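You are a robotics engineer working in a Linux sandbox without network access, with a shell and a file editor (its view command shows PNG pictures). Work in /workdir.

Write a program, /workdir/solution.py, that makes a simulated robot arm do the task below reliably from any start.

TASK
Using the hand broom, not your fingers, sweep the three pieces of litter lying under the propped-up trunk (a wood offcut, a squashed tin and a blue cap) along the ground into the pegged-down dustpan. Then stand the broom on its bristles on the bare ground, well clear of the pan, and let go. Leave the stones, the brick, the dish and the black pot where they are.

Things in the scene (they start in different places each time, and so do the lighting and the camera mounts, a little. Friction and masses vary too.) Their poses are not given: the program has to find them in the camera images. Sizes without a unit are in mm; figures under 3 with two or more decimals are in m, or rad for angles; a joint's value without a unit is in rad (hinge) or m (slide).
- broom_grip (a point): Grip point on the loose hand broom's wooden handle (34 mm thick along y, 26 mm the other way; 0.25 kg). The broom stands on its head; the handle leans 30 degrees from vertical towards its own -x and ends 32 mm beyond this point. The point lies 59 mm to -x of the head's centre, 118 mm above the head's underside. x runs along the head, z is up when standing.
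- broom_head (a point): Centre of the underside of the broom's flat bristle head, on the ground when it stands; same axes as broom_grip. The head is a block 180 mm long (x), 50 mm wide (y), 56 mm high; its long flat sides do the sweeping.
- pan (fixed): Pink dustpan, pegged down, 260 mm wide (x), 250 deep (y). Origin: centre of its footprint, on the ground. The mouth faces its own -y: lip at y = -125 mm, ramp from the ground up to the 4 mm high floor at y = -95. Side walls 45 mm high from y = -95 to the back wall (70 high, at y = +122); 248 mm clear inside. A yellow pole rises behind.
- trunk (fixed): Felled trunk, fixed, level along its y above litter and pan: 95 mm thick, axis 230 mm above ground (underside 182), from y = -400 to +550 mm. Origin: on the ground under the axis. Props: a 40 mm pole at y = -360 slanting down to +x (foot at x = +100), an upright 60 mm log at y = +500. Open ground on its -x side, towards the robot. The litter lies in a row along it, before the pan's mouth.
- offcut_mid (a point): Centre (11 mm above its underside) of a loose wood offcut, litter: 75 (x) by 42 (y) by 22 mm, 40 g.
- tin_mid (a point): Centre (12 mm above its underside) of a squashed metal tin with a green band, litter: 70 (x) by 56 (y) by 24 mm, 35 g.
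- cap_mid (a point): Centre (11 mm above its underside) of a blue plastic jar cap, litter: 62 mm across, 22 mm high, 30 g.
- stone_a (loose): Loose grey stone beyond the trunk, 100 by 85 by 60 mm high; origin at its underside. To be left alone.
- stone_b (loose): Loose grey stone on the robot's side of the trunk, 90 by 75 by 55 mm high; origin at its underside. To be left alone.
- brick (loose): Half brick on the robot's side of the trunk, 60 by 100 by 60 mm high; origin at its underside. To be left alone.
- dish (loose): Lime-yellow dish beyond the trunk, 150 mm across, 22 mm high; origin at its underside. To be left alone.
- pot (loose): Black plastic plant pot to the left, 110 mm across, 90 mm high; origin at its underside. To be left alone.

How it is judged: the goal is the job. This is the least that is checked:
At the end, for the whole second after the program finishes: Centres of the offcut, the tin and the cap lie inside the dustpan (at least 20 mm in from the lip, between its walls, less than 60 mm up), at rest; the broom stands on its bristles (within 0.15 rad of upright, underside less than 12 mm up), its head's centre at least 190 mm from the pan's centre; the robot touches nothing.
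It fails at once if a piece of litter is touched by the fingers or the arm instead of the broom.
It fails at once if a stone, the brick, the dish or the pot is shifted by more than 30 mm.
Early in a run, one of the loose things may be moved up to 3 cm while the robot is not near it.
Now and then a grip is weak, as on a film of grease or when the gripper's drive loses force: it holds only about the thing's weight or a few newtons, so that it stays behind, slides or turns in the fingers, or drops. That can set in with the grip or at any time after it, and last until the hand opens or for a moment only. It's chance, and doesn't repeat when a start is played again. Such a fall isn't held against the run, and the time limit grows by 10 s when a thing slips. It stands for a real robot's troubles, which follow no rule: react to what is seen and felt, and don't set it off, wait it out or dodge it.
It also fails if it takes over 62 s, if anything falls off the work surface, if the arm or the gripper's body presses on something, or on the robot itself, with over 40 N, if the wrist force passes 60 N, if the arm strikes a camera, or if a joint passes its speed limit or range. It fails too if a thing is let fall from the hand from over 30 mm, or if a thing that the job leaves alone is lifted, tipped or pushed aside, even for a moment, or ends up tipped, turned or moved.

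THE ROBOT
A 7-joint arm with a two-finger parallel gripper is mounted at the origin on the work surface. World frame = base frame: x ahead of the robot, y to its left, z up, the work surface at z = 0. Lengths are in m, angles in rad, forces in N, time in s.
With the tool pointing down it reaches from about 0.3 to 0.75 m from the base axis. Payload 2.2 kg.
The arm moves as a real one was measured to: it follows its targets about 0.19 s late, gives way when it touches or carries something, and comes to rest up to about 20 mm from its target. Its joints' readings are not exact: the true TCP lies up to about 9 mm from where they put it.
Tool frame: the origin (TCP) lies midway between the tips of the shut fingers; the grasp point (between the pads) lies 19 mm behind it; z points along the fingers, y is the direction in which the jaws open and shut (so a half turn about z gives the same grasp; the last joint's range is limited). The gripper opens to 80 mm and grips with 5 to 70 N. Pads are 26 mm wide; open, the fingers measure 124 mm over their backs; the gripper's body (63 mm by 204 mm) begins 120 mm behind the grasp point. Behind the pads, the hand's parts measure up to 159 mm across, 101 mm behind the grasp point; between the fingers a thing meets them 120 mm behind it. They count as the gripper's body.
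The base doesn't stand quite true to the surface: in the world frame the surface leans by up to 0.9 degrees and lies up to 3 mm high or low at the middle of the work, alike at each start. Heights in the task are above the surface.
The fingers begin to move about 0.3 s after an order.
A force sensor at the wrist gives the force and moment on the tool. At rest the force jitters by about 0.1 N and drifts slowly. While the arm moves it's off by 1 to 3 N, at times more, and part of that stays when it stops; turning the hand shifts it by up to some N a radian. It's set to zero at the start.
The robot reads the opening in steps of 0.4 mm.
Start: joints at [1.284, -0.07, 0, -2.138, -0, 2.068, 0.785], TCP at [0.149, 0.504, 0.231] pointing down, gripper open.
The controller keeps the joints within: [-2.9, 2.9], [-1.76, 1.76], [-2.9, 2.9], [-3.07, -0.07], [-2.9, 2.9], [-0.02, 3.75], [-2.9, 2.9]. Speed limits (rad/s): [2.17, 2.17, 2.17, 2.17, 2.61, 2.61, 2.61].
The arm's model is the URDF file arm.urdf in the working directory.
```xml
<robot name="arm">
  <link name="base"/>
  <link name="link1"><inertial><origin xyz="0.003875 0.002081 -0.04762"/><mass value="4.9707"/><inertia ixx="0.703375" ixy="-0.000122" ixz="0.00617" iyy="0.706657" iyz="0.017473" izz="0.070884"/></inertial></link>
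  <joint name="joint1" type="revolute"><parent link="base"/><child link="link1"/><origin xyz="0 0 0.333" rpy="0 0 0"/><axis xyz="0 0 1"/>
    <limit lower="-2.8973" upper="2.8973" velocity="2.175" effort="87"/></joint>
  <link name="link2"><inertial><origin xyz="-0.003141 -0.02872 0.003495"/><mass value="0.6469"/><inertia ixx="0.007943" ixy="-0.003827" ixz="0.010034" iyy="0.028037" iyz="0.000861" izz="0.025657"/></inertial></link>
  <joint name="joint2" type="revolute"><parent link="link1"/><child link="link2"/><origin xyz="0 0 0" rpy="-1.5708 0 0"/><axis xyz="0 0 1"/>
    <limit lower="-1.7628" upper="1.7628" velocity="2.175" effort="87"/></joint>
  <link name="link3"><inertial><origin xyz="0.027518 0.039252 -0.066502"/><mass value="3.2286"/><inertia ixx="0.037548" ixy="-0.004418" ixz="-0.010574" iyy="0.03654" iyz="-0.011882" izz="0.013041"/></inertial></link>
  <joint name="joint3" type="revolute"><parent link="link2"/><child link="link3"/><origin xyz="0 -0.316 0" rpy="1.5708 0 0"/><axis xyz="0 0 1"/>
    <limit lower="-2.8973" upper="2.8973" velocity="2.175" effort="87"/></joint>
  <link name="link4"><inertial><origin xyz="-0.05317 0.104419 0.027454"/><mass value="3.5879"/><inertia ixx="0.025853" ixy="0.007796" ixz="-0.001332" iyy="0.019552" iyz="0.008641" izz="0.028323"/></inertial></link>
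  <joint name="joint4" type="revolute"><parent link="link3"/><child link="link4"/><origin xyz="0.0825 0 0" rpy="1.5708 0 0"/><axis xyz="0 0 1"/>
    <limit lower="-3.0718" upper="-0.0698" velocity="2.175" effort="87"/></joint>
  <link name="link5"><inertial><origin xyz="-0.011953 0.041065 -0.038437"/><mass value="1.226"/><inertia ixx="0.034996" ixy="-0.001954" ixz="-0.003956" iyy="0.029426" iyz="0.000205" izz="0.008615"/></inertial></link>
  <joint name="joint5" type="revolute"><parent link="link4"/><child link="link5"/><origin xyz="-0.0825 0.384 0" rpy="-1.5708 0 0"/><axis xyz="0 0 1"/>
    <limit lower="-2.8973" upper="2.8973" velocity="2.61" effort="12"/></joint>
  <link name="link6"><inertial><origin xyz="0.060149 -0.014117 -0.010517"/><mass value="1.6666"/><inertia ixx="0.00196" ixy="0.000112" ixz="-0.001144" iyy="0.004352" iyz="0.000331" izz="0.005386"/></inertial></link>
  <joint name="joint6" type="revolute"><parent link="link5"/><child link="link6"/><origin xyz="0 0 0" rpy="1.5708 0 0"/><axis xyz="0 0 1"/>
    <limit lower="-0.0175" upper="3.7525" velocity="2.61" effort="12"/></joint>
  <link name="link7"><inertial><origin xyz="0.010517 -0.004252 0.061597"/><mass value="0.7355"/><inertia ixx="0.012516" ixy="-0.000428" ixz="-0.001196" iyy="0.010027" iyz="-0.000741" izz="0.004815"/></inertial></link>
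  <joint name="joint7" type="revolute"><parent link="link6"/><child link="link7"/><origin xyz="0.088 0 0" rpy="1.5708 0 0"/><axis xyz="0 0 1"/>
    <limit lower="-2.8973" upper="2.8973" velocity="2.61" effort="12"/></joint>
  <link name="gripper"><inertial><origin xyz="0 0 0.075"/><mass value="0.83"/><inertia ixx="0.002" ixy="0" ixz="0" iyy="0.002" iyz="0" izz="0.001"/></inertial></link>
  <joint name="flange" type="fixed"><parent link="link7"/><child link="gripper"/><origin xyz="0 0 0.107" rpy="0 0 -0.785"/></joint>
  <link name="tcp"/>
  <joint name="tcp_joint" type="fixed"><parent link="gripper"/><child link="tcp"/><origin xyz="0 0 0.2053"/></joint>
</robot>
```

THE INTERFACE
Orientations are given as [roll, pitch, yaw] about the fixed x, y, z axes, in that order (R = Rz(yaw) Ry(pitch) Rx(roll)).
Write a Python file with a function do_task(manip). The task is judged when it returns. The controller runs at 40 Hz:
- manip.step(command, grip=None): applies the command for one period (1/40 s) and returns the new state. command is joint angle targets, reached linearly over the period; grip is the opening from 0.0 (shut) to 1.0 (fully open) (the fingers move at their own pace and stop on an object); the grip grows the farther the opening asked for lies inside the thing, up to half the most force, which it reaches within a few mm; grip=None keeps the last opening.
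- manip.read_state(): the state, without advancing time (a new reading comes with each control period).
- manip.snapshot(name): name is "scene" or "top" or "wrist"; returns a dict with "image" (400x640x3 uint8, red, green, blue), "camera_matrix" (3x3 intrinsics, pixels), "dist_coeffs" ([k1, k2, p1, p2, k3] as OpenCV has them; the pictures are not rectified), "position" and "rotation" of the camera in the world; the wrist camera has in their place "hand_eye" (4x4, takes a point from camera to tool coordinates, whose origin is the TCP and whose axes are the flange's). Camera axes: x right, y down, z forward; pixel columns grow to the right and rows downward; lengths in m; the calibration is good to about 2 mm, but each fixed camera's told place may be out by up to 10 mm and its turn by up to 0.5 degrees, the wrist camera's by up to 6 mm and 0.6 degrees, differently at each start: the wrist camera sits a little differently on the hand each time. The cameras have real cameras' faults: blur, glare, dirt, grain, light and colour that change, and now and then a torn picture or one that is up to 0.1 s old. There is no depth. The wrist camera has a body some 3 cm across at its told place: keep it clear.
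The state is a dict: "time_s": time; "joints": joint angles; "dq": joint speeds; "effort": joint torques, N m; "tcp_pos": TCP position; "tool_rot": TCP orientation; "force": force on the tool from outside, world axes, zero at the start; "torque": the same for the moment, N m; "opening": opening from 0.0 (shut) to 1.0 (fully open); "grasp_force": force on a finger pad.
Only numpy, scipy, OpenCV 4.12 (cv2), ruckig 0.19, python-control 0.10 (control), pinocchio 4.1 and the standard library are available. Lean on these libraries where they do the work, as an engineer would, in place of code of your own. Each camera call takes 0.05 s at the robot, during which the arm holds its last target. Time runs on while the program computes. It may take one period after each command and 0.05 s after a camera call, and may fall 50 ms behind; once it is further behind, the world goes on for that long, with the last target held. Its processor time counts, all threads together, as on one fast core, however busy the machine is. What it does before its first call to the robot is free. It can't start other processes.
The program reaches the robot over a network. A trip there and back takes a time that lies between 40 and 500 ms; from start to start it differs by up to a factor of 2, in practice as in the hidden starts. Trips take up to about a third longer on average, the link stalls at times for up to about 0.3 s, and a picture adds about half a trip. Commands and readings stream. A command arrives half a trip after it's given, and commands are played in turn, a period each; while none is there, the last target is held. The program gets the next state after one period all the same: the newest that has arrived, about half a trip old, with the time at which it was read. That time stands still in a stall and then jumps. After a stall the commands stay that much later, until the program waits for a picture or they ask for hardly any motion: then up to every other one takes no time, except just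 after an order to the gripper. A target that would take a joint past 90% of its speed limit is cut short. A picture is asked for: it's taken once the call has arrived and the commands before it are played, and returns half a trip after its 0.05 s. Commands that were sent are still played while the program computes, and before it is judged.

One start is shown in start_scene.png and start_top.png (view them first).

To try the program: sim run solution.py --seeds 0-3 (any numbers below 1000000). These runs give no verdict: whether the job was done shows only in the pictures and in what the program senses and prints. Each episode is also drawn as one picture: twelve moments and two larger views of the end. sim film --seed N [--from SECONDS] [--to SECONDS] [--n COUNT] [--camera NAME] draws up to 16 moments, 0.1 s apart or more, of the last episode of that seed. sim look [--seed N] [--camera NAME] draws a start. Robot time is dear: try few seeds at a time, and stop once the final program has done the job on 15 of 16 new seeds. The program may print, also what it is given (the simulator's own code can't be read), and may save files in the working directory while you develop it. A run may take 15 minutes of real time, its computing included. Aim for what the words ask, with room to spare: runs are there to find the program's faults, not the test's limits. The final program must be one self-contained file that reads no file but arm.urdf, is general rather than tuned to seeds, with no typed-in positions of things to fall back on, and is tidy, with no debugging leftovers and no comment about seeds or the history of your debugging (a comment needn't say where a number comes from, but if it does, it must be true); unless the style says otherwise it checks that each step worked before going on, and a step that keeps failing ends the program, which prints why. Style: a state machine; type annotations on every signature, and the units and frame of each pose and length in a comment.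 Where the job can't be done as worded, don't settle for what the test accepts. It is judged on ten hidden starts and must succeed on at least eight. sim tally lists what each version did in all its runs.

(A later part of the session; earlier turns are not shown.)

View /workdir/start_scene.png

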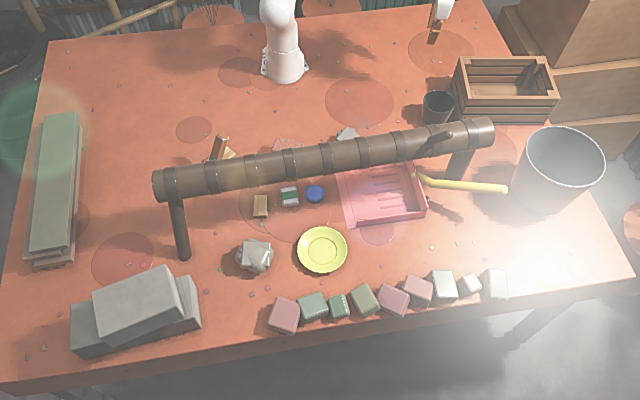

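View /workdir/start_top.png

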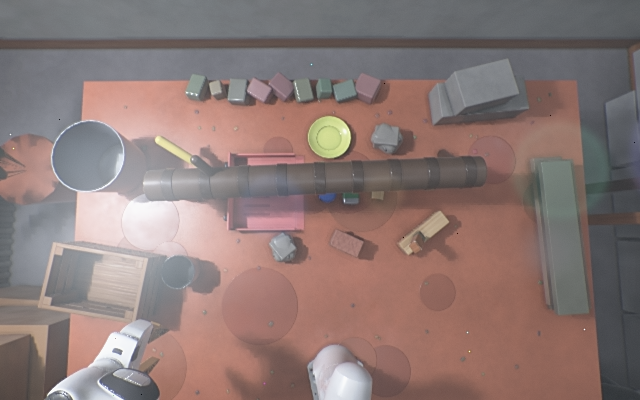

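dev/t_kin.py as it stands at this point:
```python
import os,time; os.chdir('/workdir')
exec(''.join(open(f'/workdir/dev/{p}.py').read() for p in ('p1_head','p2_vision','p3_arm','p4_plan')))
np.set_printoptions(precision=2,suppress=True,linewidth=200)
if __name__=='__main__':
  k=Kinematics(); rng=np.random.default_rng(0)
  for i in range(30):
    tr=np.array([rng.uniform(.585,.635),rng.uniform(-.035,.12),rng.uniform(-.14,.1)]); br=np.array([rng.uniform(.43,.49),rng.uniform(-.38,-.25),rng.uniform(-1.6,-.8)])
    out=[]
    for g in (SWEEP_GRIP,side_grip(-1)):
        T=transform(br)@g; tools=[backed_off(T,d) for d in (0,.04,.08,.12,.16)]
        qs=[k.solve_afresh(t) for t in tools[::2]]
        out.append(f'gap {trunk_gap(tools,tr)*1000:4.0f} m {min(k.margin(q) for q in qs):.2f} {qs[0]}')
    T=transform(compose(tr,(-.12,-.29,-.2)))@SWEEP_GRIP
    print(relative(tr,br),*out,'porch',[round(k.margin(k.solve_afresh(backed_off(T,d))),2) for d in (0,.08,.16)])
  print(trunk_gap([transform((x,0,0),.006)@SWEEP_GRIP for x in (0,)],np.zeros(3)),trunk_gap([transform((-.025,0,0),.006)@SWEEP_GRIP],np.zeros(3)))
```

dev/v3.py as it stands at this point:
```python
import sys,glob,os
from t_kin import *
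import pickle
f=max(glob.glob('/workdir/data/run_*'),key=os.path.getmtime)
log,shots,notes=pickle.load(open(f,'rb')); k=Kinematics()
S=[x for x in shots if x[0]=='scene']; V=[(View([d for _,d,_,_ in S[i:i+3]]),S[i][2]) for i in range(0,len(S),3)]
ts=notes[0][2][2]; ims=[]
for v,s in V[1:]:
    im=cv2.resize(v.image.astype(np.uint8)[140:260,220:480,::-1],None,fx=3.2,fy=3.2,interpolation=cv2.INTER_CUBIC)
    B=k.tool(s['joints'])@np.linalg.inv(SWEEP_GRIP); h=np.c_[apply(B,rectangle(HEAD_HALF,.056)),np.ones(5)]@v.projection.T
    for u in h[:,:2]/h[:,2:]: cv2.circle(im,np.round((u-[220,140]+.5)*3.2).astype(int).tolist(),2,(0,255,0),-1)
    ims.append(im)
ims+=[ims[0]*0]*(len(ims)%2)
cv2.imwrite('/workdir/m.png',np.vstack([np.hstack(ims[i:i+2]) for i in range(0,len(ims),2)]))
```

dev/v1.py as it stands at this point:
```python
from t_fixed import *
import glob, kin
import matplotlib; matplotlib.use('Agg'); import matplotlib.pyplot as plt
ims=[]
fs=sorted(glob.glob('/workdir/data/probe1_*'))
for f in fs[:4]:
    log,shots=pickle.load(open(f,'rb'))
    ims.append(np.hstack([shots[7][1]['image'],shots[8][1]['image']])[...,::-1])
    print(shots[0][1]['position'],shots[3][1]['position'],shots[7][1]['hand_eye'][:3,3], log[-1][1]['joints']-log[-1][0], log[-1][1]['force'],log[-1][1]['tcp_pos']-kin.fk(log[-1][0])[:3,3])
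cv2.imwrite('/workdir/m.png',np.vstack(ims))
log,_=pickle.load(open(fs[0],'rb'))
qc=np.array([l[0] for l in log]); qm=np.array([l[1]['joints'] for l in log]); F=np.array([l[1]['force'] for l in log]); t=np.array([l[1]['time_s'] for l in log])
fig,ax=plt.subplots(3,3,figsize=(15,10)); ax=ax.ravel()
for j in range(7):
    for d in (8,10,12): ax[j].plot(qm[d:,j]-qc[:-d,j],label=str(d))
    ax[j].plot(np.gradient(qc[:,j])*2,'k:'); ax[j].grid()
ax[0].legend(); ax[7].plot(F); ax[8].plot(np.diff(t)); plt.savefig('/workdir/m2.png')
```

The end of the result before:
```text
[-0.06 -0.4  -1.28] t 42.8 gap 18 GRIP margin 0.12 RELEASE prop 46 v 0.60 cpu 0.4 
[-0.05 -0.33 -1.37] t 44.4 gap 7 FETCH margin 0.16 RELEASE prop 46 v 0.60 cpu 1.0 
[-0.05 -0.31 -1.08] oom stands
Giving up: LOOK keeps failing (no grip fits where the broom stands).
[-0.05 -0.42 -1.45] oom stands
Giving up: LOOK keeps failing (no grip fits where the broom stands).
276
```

```bash
cd /workdir; for s in 12 2 0; do sim run dev/try.py --seeds $s; done
```

```text
seed 12: ran (56.71 s, 0.72 s of it while the program computed)
  peaks (forces smoothed over 0.04 s; joint_speed as a share of its limit): {'wrist_N': 3.16, 'joint_speed': 0.6}
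  printed:
      0.0 > SURVEY
      1.0 litter cap [-0.007  0.036] 0.92 tin [-0.02  -0.053] 0.73 offcut [ 0.009 -0.141] 0.93
      1.0 survey [ 0.596  0.118 -0.085] 0.622 [ 0.604  0.113 -0.089] 0.621 pan [-0.01   0.248 -0.03 ] 0.639 broom [ 0.49  -0.268 -1.571] [-0.076 -0.392 -1.484] 0.914
      1.0 > LOOK
      4.0 grip 2 0.023
      4.3 see broom [ 0.483 -0.272 -1.512] [-0.007 -0.004  0.059] 0.521
      4.3 trunk closely [0.011 0.    0.   ] 0.416
      4.3 grip 2 0.046
      4.3 > GRIP
      5.7 see broom [ 0.483 -0.272 -1.512] [-0.  0.  0.] 0.521
      8.0 shut 24.360 34.987 0.000
      9.4 > FETCH
     10.6 > RELEASE
     14.6 > LOOK
     18.4 grip 0 0.044
     18.6 see broom [ 0.442 -0.272 -1.109] [-0.001 -0.002  0.   ] 0.657
     18.6 trunk closely [0. 0. 0.] 0.390
     18.6 grip 0 0.045
     18.6 > GRIP
     19.9 see broom [ 0.442 -0.27  -1.108] [-0.     0.001  0.002] 0.549
     22.2 shut 32.353 26.047 0.001
    23.5 s: GRIP failed: the fingers have lost their grip
     23.5 > RELEASE
     27.2 > LOOK
     27.2 grip 0 0.041
     27.3 see broom [ 0.444 -0.271 -1.112] [-0.001  0.002 -0.003] 0.640
     27.3 trunk closely [0. 0. 0.] 0.413
     27.3 grip 0 0.043
     27.3 > GRIP
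     28.7 see broom [ 0.443 -0.269 -1.103] [-0.001  0.002  0.009] 0.534
     31.0 shut 31.972 34.986 0.001
     32.5 > ENTER
     34.8 > GAUGE
     36.0 ground 0.003 0.001
     36.7 toe [ 0.006  0.004 -0.04 ] 0.537 [-0.045 -0.257 -0.003]
     36.9 obstacles [array([0.19 , 0.   , 0.075]), array([ 0.172, -0.164,  0.058])] [array([-0.204,  0.208,  0.052]), array([-0.191, -0.003,  0.036]), array([-0.22 , -0.056,  0.036])]
     36.9 litter cap [-0.007  0.036] 0.93 tin [-0.02  -0.053] 0.72 offcut [ 0.008 -0.141] 0.90
     37.9 > SWEEP
     37.9 stroke [-0.038 -0.255 -0.005] [-0.006 -0.007 -0.008 -0.008] -0.009 -0.057
     41.5 litter cap [-0.003  0.087] 0.87 tin [-0.016  0.028] 0.59 offcut [ 0.011 -0.02 ] 0.46
     41.5 > SWEEP
     41.5 stroke [-0.008 -0.059 -0.003] [-0.008 -0.011 -0.013 -0.015] -0.016 0.048
     43.8 litter cap [-0.006  0.189] 0.86 tin [-0.025  0.133] 0.53 offcut [0.005 0.087] 0.35
     43.8 > SWEEP
     43.8 stroke [-0.016  0.046 -0.001] [-0.016 -0.016 -0.017 -0.017] -0.017 0.145
     45.6 > WITHDRAW
     48.8 > INSPECT
     49.9 litter cap [-0.003  0.282] 0.85 tin [-0.022  0.226] 0.66 offcut [0.006 0.178] 0.66
     49.9 > PARK
     51.4 > RELEASE
     55.0 > LOOK
     55.2 see broom [ 0.501 -0.163 -0.252] [-0.002 -0.001 -0.014] 0.677
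    Done: the litter is in the pan and the broom stands.
    /workdir/data/run_222710668.pkl
seed 12 drawn, picture: /workdir/pics/film_11_12.png
1 run
seed 2: ran (52.22 s, 0.78 s of it while the program computed)
  peaks (forces smoothed over 0.04 s; joint_speed as a share of its limit): {'wrist_N': 3.32, 'joint_speed': 0.61}
  printed:
      0.0 > SURVEY
      1.1 litter cap [-0.013 -0.138] 1.00 tin [0.01 0.04] 0.73 offcut [-0.009 -0.045] 0.98
      1.1 survey [ 0.604  0.012 -0.099] 0.665 [ 0.59   0.02  -0.096] 0.677 pan [ 0.002  0.282 -0.035] 0.649 broom [ 0.468 -0.276 -1.341] [-0.101 -0.303 -1.244] 0.841
      1.1 > LOOK
      4.2 grip 2 0.061
      4.4 see broom [ 0.493 -0.272 -1.319] [0.025 0.003 0.022] 0.621
      4.4 trunk closely [0.017 0.    0.   ] 0.376
      4.4 grip 2 0.055
      4.4 > GRIP
      6.0 see broom [ 0.492 -0.272 -1.321] [-0.001  0.    -0.002] 0.712
      8.3 shut 23.979 35.001 0.002
     10.1 > FETCH
     11.3 > RELEASE
     15.4 > LOOK
     19.3 grip 0 0.043
     19.6 see broom [ 0.443 -0.273 -1.121] [-0.009 -0.002 -0.004] 0.810
     19.6 trunk closely [-0.012  0.     0.   ] 0.444
     19.6 grip 0 0.040
     19.6 > GRIP
     21.0 see broom [ 0.443 -0.271 -1.12 ] [0.    0.002 0.002] 0.798
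     23.3 shut 31.972 34.984 0.001
     24.9 > ENTER
     27.5 > GAUGE
     29.3 ground 0.002 0.001
     29.9 toe [ 0.     0.014 -0.   ] 0.448 [-0.047 -0.254 -0.002]
     30.1 obstacles [array([0.186, 0.028, 0.075]), array([ 0.172, -0.172,  0.058])] [array([-0.208,  0.172,  0.052]), array([-0.198, -0.111,  0.036]), array([-0.196, -0.051,  0.036])]
     30.1 litter cap [-0.012 -0.138] 1.00 tin [0.01 0.04] 0.72 offcut [-0.006 -0.045] 0.94
     31.6 > SWEEP
     31.6 stroke [-0.047 -0.241 -0.002] [-0.001 -0.     0.     0.001] 0.001 -0.023
     35.7 litter cap [-0.01   0.026] 0.96 tin [0.027 0.121] 0.61 offcut [0.    0.075] 0.59
     35.7 > SWEEP
     35.7 stroke [ 0.002 -0.024 -0.004] [ 0.001 -0.001 -0.002 -0.003] -0.004 0.082
     38.4 litter cap [-0.033  0.128] 1.00 tin [0.068 0.169] 0.69 offcut [0.021 0.143] 0.59
     38.4 > SWEEP
     38.4 stroke [-0.004  0.081 -0.002] [-0.     0.004  0.006  0.002] 0.002 0.179
     40.4 > WITHDRAW
     43.7 > INSPECT
     45.0 litter cap [-0.039  0.222] 1.00 tin [0.084 0.225] 0.65 offcut [0.018 0.234] 0.57
     45.0 > PARK
     46.7 > RELEASE
     50.5 > LOOK
     50.8 see broom [ 0.491 -0.274 -0.258] [-0.003 -0.003 -0.007] 0.773
    Done: the litter is in the pan and the broom stands.
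    /workdir/data/run_222755351.pkl
seed 2 drawn, picture: /workdir/pics/film_12_2.png
1 run
seed 0: ran (37.33 s, 0.33 s of it while the program computed)
  peaks (forces smoothed over 0.04 s; joint_speed as a share of its limit): {'wrist_N': 3.11, 'joint_speed': 0.49}
  printed:
      0.0 > SURVEY
      0.9 litter cap [-0.004 -0.138] 0.89 tin [ 0.008 -0.052] 0.78 offcut [0.005 0.043] 0.78
      0.9 survey [ 0.617  0.005 -0.121] 0.723 [ 0.592  0.008 -0.118] 0.715 pan [-0.005  0.297  0.027] 0.442 broom [ 0.438 -0.313 -1.118] [-0.128 -0.338 -0.998] 0.778
      0.9 > LOOK
      3.6 grip 0 0.040
      3.8 see broom [ 0.453 -0.323 -1.072] [ 0.016 -0.01   0.046] 0.774
      3.8 trunk closely [ 0.017 -0.     0.   ] 0.274
      3.8 grip 0 0.046
      3.8 > GRIP
      5.2 see broom [ 0.455 -0.337 -1.072] [ 0.002 -0.014  0.   ] 0.619
      7.4 shut 31.972 34.998 0.001
      8.8 > ENTER
    9.8 s: ENTER failed: the handle has moved in the fingers
      9.8 > RELEASE
     13.3 > LOOK
     13.3 grip 0 0.040
     13.5 see broom [ 0.457 -0.338 -1.053] [-0.003  0.001  0.001] 0.765
     13.5 trunk closely [-0.001 -0.     0.   ] 0.349
     13.5 grip 0 0.042
     13.5 > GRIP
     14.8 see broom [ 0.456 -0.337 -1.042] [-0.     0.001  0.012] 0.694
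     17.1 shut 31.972 34.998 0.001
     18.5 > ENTER
     20.9 > GAUGE
     22.4 ground 0.003 0.001
     22.9 toe [0.    0.006 0.04 ] 0.421 [-0.047 -0.254 -0.001]
     23.1 obstacles [array([0.194, 0.028, 0.075]), array([ 0.16 , -0.14 ,  0.058])] [array([-0.204,  0.2  ,  0.052]), array([-0.198, -0.022,  0.036]), array([-0.198,  0.038,  0.036])]
     23.1 litter cap [-0.004 -0.135] 0.86 tin [ 0.008 -0.052] 0.78 offcut [0.006 0.043] 0.82
     24.3 > SWEEP
     24.3 stroke [-0.047 -0.251 -0.002] [ 0.002 -0.009 -0.01  -0.002] -0.003 -0.008
    28.9 s: SWEEP failed: the handle has moved in the fingers
     28.9 > RELEASE
     32.3 > LOOK
     32.3 grip 0 0.026
     32.5 see broom [ 0.617 -0.011 -0.125] [-0.001 -0.003 -0.005] 0.643
     32.5 grip 0 0.026
     32.5 > GRIP
     33.9 see broom [ 0.623 -0.01   3.027] [0.006 0.001 3.152] 0.836
    33.9 s: GRIP failed: the goal is out of reach
     33.9 > RELEASE
    34.6 s: RELEASE failed: the goal is out of reach
     34.6 > RELEASE
    35.3 s: RELEASE failed: the goal is out of reach
     35.3 > RELEASE
    36.0 s: RELEASE failed: the goal is out of reach
    Giving up: RELEASE keeps failing (the goal is out of reach).
    /workdir/data/run_222787504.pkl
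seed 0 drawn, picture: /workdir/pics/film_13_0.png
1 run
```

```bash
cd /workdir/dev; cat > v4.py <<'E'
# wrist pictures between two times with slip measures, and signals
import sys,glob,os
from t_kin import *
import pickle
import matplotlib; matplotlib.use('Agg'); import matplotlib.pyplot as plt
log,shots,notes=pickle.load(open(f'/workdir/data/run_{sys.argv[1]}.pkl','rb')); k=Kinematics(); t0,t1=map(float,sys.argv[2:4])
W=[];last=-1
for n,d,s,i in shots:
    if n=='wrist' and t0<s['time_s']<t1 and i!=last:
        im=d['image'][:,120:560,::-1].copy(); cv2.putText(im,f"{s['time_s']:.1f}",(5,25),0,.8,(255,0,0),2); W.append(im); last=i
W+= [W[0]*0]*(-len(W)%4)
cv2.imwrite('/workdir/m.png',np.vstack([np.hstack(W[i:i+4]) for i in range(0,len(W),4)]))
log=[l for l in log if t0<l[2]['time_s']<t1]
t=np.array([l[2]['time_s'] for l in log]); G=np.linalg.inv(SWEEP_GRIP)
A=np.array([k.tool(l[2]['joints'])@G for l in log]); R=np.array([k.tool(l[3])@G for l in log])
fig,ax=plt.subplots(4,1,figsize=(16,10),sharex=True)
ax[0].plot(t,A[:,2,3]*1e3,t,R[:,2,3]*1e3); ax[0].set_ylim(-10,25)
ax[1].plot(t,[l[2]['force'] for l in log]); ax[2].plot(t,[l[2]['torque']@a[:3,:3] for l,a in zip(log,A)]); ax[3].plot(t,[l[2]['grasp_force'] for l in log],'k');ax[3].plot(t,[l[2]['opening']*80 for l in log],'r')
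for a in ax: a.grid()
plt.tight_layout(); plt.savefig('/workdir/m2.png',dpi=85)
E
python3 v4.py 222710668 21 33; cp ../m2.png ../m3.png; python3 v4.py 222787504 7 35
```

View /workdir/m.png

View /workdir/m2.png

View /workdir/m3.png

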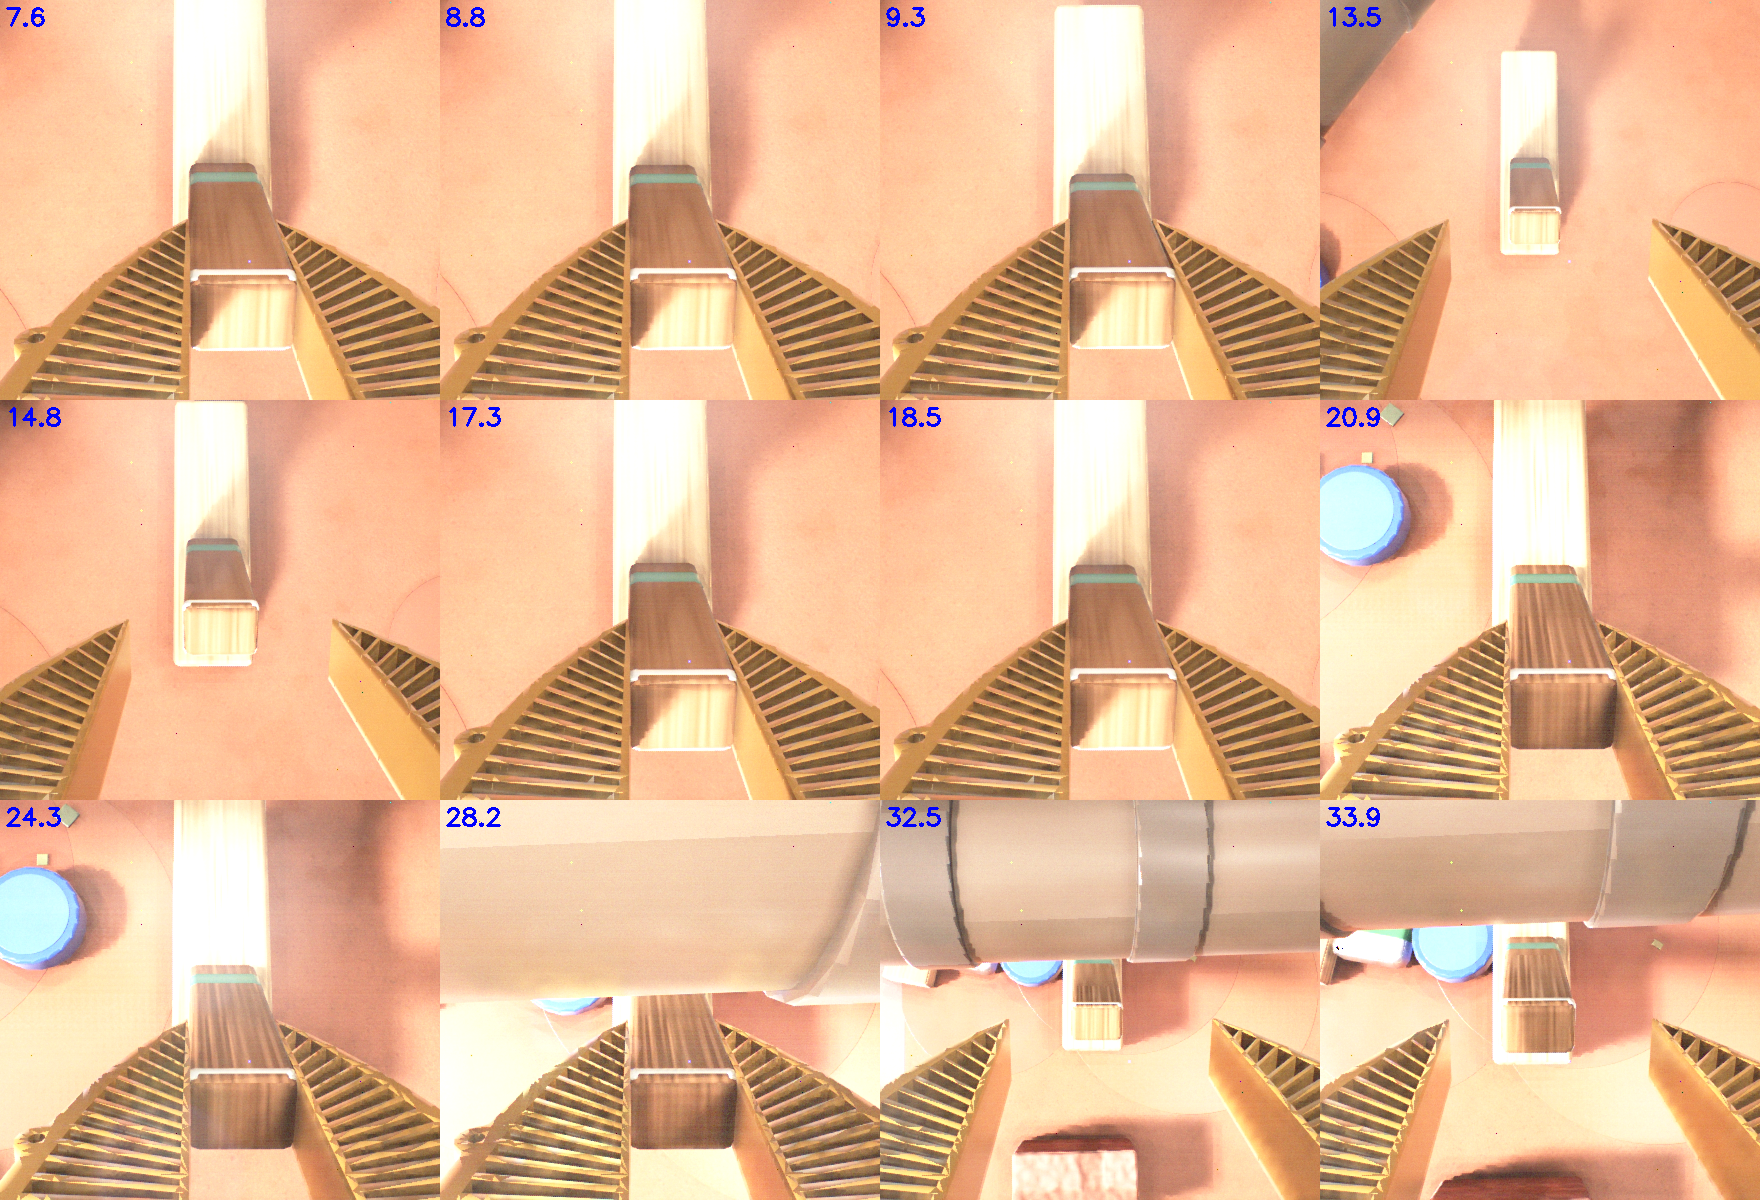

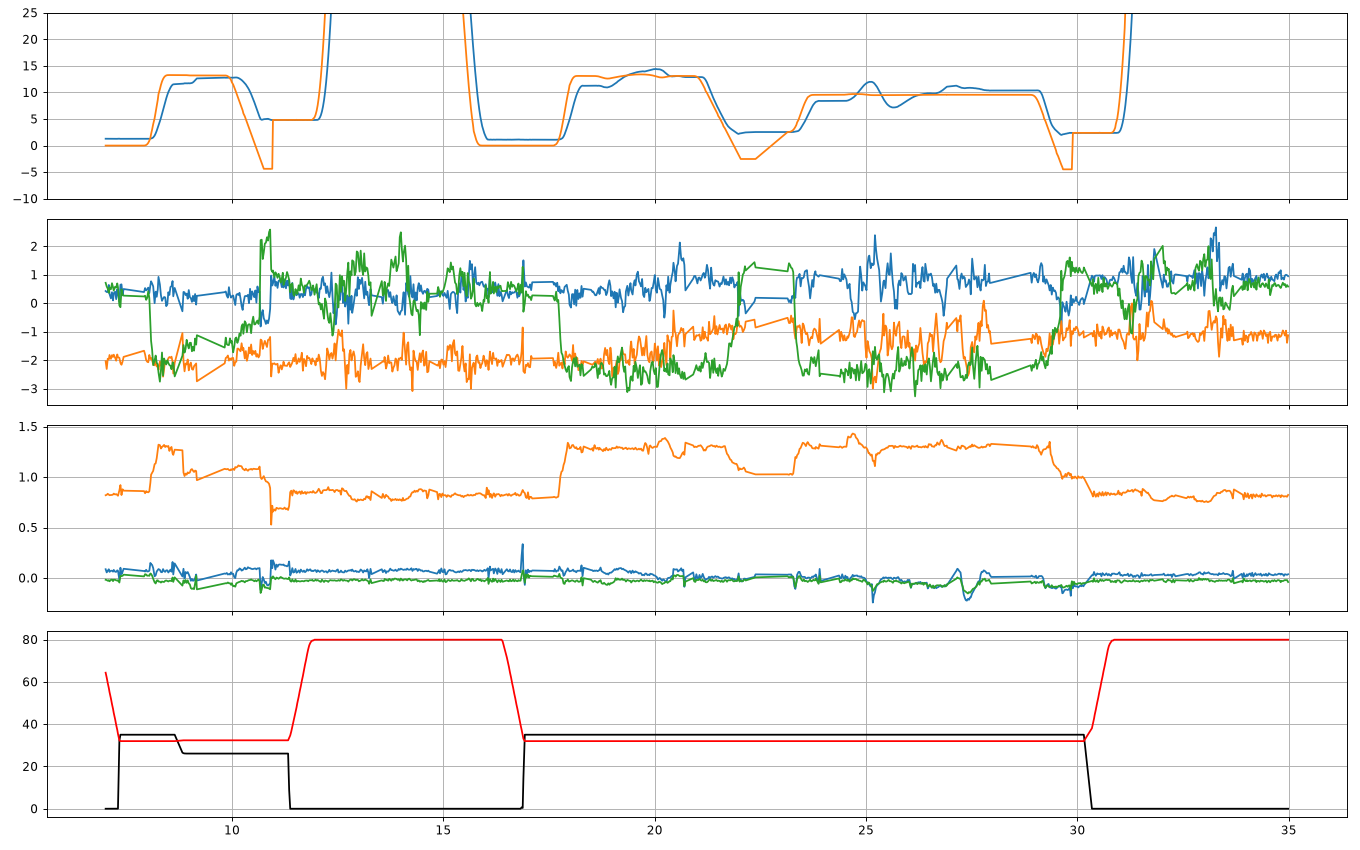

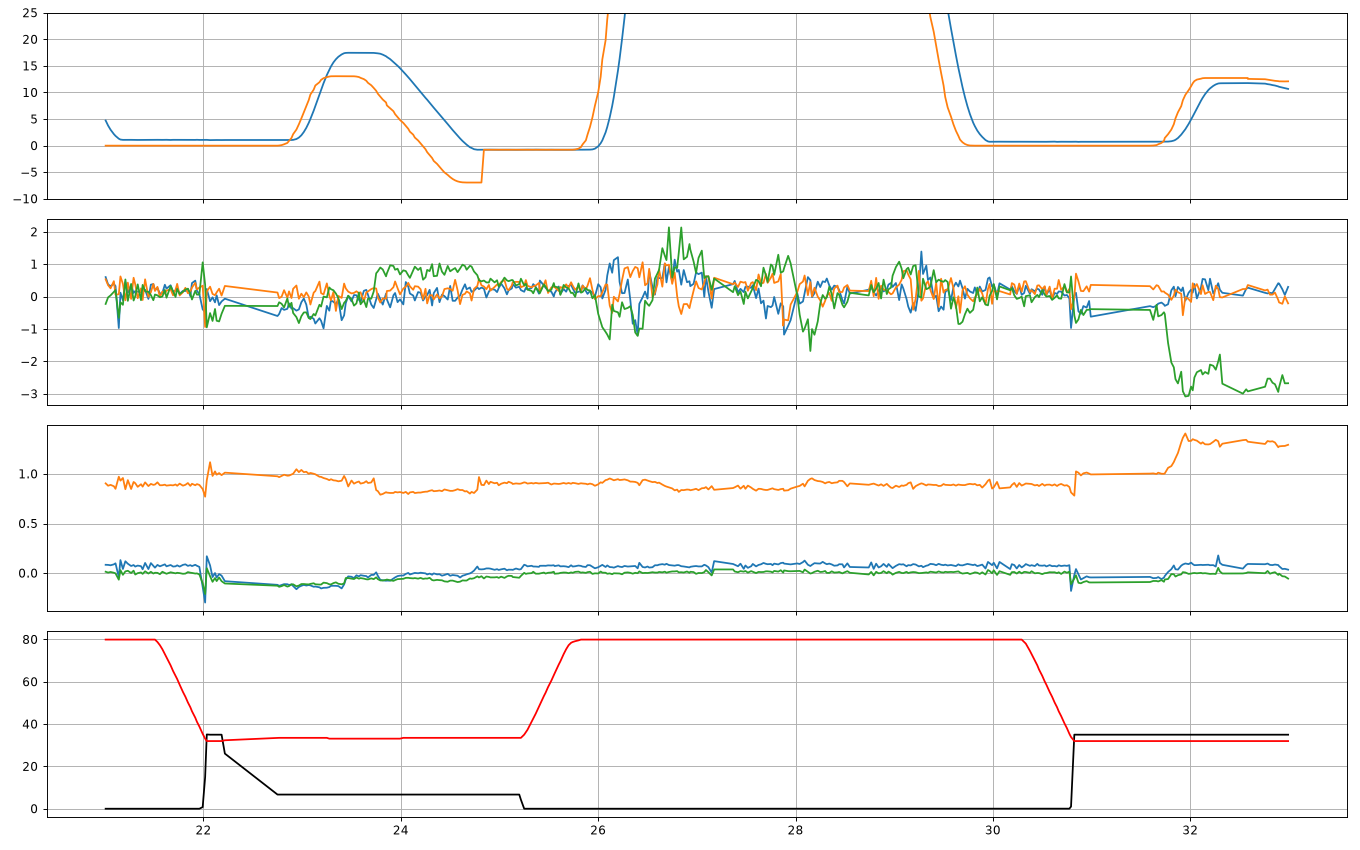

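```bash
which gcc g++ cc clang tcc; python3 -c "import numba" ; cd /workdir/dev; cat > push2d.py <<'E'
"""Quasi-static planar pushing, vectorised over many layouts (trunk frame, mm)."""
import numpy as np, sys
exec(open('/workdir/solution.py').read())
HALF=np.array([[0,0],[31,24],[36.5,20.]]); RAD=np.array([31,4,1.]); MASS=np.array([30,35,40.]); RHO=np.array([24,32,30.])
def sdf(p,c,th,half,rad):
    cs,sn=np.cos(th)[:,None],np.sin(th)[:,None]; d=p-c[:,None]; l=np.stack([cs*d[...,0]+sn*d[...,1],-sn*d[...,0]+cs*d[...,1]],-1)
    q=abs(l)-half; o=np.maximum(q,0); n=np.linalg.norm(o,axis=-1); ins=n<1e-9
    g=np.where(ins[...,None],np.stack([q[...,0]>q[...,1],q[...,0]<=q[...,1]],-1),o/(n[...,None]+1e-12))*np.sign(l)
    return n+np.minimum(q.max(-1),0)-rad,np.stack([cs*g[...,0]-sn*g[...,1],sn*g[...,0]+cs*g[...,1]],-1)
def corners(c,th,half):
    k=np.array([[1,1],[1,-1],[-1,1],[-1,-1]])*half if np.any(half) else np.zeros((1,2)); cs,sn=np.cos(th)[:,None],np.sin(th)[:,None]
    return c[:,None]+np.stack([cs*k[:,0]-sn*k[:,1],sn*k[:,0]+cs*k[:,1]],-1)
class World:
    def __init__(s,N,seed,mu):
        r=np.random.default_rng(seed); U=lambda a,b,*n:r.uniform(a,b,(N,*n)); s.N=N; s.mu=U(*mu)
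        ys=np.array([r.permutation([-138,-47,39.]) for _ in range(N)])+U(-8,8,3)
        P=np.stack([U(-22,16,3),ys,U(-.3,.3,3)],-1)
        s.dish=np.c_[U(178,194),U(0,40),np.zeros(N)]; s.stone=np.c_[U(152,172),U(-200,-140)]
        k=r.integers(0,12,N); a=U(0,7); d=U(15,30)
        for i in range(N):
            v=d[i]*np.array([np.cos(a[i]),np.sin(a[i])])
            if k[i]<3: P[i,k[i],0]+=v[0]; P[i,k[i],1]+=v[1]*.3
            if k[i]==3: s.dish[i,:2]+=v
        s.pan=np.c_[U(-9,9),U(245,305),np.zeros(N)]
        s.B=[P[:,i].copy() for i in range(3)]+[np.c_[np.full(N,-50.),np.full(N,-255.),np.zeros(N)],s.pan+[127,15,0],s.pan+[-127,15,0],s.pan+[0,125,0],s.dish]
        s.half=[*HALF,np.array([88,23.]),np.array([2,109.]),np.array([2,109.]),np.array([130,2.]),np.zeros(2)]; s.rad=[*RAD,2,1,1,1,74]
        s.w=[np.array([1/m,1/m,1/(m*r*r)]) for m,r in zip(MASS,RHO)]+[np.zeros(3)]*5
        s.dishhit=np.zeros(N,bool); s.jam=np.zeros(N,bool)
    def step(s,goal):
        old=[b.copy() for b in s.B]; s.B[3][:]=np.where(s.jam[:,None],s.B[3],goal); C=[]
        for i in range(3):
            for j in range(i+1,8):
                for a,b in ((i,j),(j,i)):
                    if not np.any(s.half[b]) and np.any(s.half[a]): continue
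                    if not np.any(s.half[a]) and not np.any(s.half[b]) and a>b: continue
                    p=corners(old[a][:,:2],old[a][:,2],s.half[a]); d,n=sdf(p,old[b][:,:2],old[b][:,2],s.half[b],s.rad[b]); d=d-s.rad[a]
                    for k in range(p.shape[1]):
                        I=np.nonzero(d[:,k]<2.5)[0]
                        if not len(I): continue
                        nn=n[I,k]; pt=p[I,k]-nn*s.rad[a]; J=[]
                        for v in (nn,nn[:,::-1]*[-1,1]):
                            Ja,Jb=(np.c_[v,(pt[:,0]-old[o][I,0])*v[:,1]-(pt[:,1]-old[o][I,1])*v[:,0]] for o in (a,b))
                            J.append((Ja,Jb,1/((Ja**2)@s.w[a]+(Jb**2)@s.w[b])))
                        C.append((a,b,I,d[I,k],J,np.zeros((2,len(I)))))
        D=[b-o for b,o in zip(s.B,old)]
        for it in range(14):
            for a,b,I,d,J,lam in C:
                for m in (0,1):
                    Ja,Jb,k=J[m]; e=(Ja*D[a][I]).sum(1)-(Jb*D[b][I]).sum(1)+(np.where(d<0,.5*d,d) if m==0 else 0)
                    new=lam[m]-k*e; new=np.maximum(new,0) if m==0 else np.clip(new,-s.mu[I]*lam[0],s.mu[I]*lam[0]); dl=(new-lam[m])[:,None]; lam[m]=new
                    if a<3: D[a][I]+=dl*Ja*s.w[a]
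                    if b<3: D[b][I]-=dl*Jb*s.w[b]
        for a,b,I,d,J,lam in C:
            if 7 in (a,b): s.dishhit[I]|=lam[0]>0
            s.jam[I]|=d<-2.0
        for i in range(3): s.B[i]=old[i]+D[i]
    def run(s,paths):
        cum=[np.r_[0,np.cumsum(np.linalg.norm(np.diff(p[:,:2],axis=0),axis=1)+1e-6)] for p in paths]; n=int(max(c[-1] for c in cum)/1.0)+1
        G=np.array([[np.interp(np.arange(1,n+1)*1.0,c,p[:,k]) for k in range(3)] for p,c in zip(paths,cum)])
        for t in range(n): s.step(G[:,:,t])
    def report(s,name):
        P=np.stack(s.B[:3],1)[...,:2]-s.pan[:,None,:2]; ok=((abs(P[...,0])<124)&(P[...,1]>-105)).all(1)
        print(name,'in',ok.mean(),'jam',s.jam.mean(),'dish',s.dishhit.mean(),'good',(ok&~s.dishhit).mean(),'|x|>80:',(abs(P[...,0]).max(1)>80).mean(),'out+',((P[...,0]>0)&(P[...,1]<-105)).any(1).mean(),'out-',((P[...,0]<0)&(P[...,1]<-105)).any(1).mean(),flush=True)
def policy(w,i,face,first,bias,recentre,steer,yaw):
    x,y,_=w.B[3][i]/1e3; pan=w.pan[i]/1e3; obs=[np.r_[w.dish[i,:2]/1e3,.075],np.r_[w.stone[i]/1e3,.058]]
    L=np.array([b[i,:2] for b in w.B[:3]])/1e3; A=np.array([c for c in L if c[1]>y and not in_pan(c,pan)]).reshape(-1,2)
    mid=(A[:,0].min()+A[:,0].max())/2 if len(A) else x; P=[(x,y,w.B[3][i,2]/1e3)]
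    if first: x=mid
    elif recentre and abs(A[:,0]-x).max(initial=0)>.06 and abs(mid-x)>.01: y-=.012; P.append((x,y,0)); x=mid
    ys=np.linspace(y,pan[1]+face-.025,12); x=lane(ys[:1],np.array([x]),pan,obs)[0]
    if steer==0: xs=np.full(12,x)
    elif steer==1: xs=np.interp(ys,(y,max(pan[1]-.205,y+.08)),(x,x+pan[0]+bias-mid))
    else: xs=np.interp(ys,(y,y+.06),(x,x+pan[0]+bias-mid))
    try: xs=lane(ys,xs,pan,obs)
    except StepFailed: pass
    return np.array(P+[(a,b,yaw/1e3) for a,b in zip(xs,ys)])*1e3
if __name__=='__main__':
    stops,bias,rec,steer,mu=eval(sys.argv[1]); w=World(600,0,mu)
    for k,f in enumerate((*stops,-.078)): w.run([policy(w,i,f,k==0,bias,rec,steer,0) for i in range(w.N)])
    w.report(sys.argv[1])
E
cd /workdir; export OMP_NUM_THREADS=1; time (for a in "(),0,0,1,(.3,.7)" "(-.28,-.175),0,1,1,(.3,.7)" "(-.28,-.175),-.01,1,2,(.3,.7)" "(-.28,-.175),0,1,1,(.15,.3)"; do python3 dev/push2d.py "$a" & done; wait)
```

```text
(),0,0,1,(.3,.7) in 0.9933333333333333 jam 0.006666666666666667 dish 0.0 good 0.9933333333333333 |x|>80: 0.175 out+ 0.006666666666666667 out- 0.0033333333333333335
(-.28,-.175),0,1,1,(.15,.3) in 0.9983333333333333 jam 0.0033333333333333335 dish 0.0 good 0.9983333333333333 |x|>80: 0.11 out+ 0.0016666666666666668 out- 0.0
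(-.28,-.175),0,1,1,(.3,.7) in 0.9983333333333333 jam 0.0033333333333333335 dish 0.0 good 0.9983333333333333 |x|>80: 0.12666666666666668 out+ 0.0016666666666666668 out- 0.0
(-.28,-.175),-.01,1,2,(.3,.7) in 0.9983333333333333 jam 0.0033333333333333335 dish 0.0 good 0.9983333333333333 |x|>80: 0.15166666666666667 out+ 0.0016666666666666668 out- 0.0
which: no gcc in (/usr/local/sbin:/usr/local/bin:/usr/sbin:/usr/bin:/sbin:/bin)
which: no g++ in (/usr/local/sbin:/usr/local/bin:/usr/sbin:/usr/bin:/sbin:/bin)
which: no cc in (/usr/local/sbin:/usr/local/bin:/usr/sbin:/usr/bin:/sbin:/bin)
which: no clang in (/usr/local/sbin:/usr/local/bin:/usr/sbin:/usr/bin:/sbin:/bin)
which: no tcc in (/usr/local/sbin:/usr/local/bin:/usr/sbin:/usr/bin:/sbin:/bin)
Traceback (most recent call last):
  File "<string>", line 1, in <module>
    import numba
ModuleNotFoundError: No module named 'numba'

real	0m18.140s
user	1m4.153s
sys	0m0.181s
```

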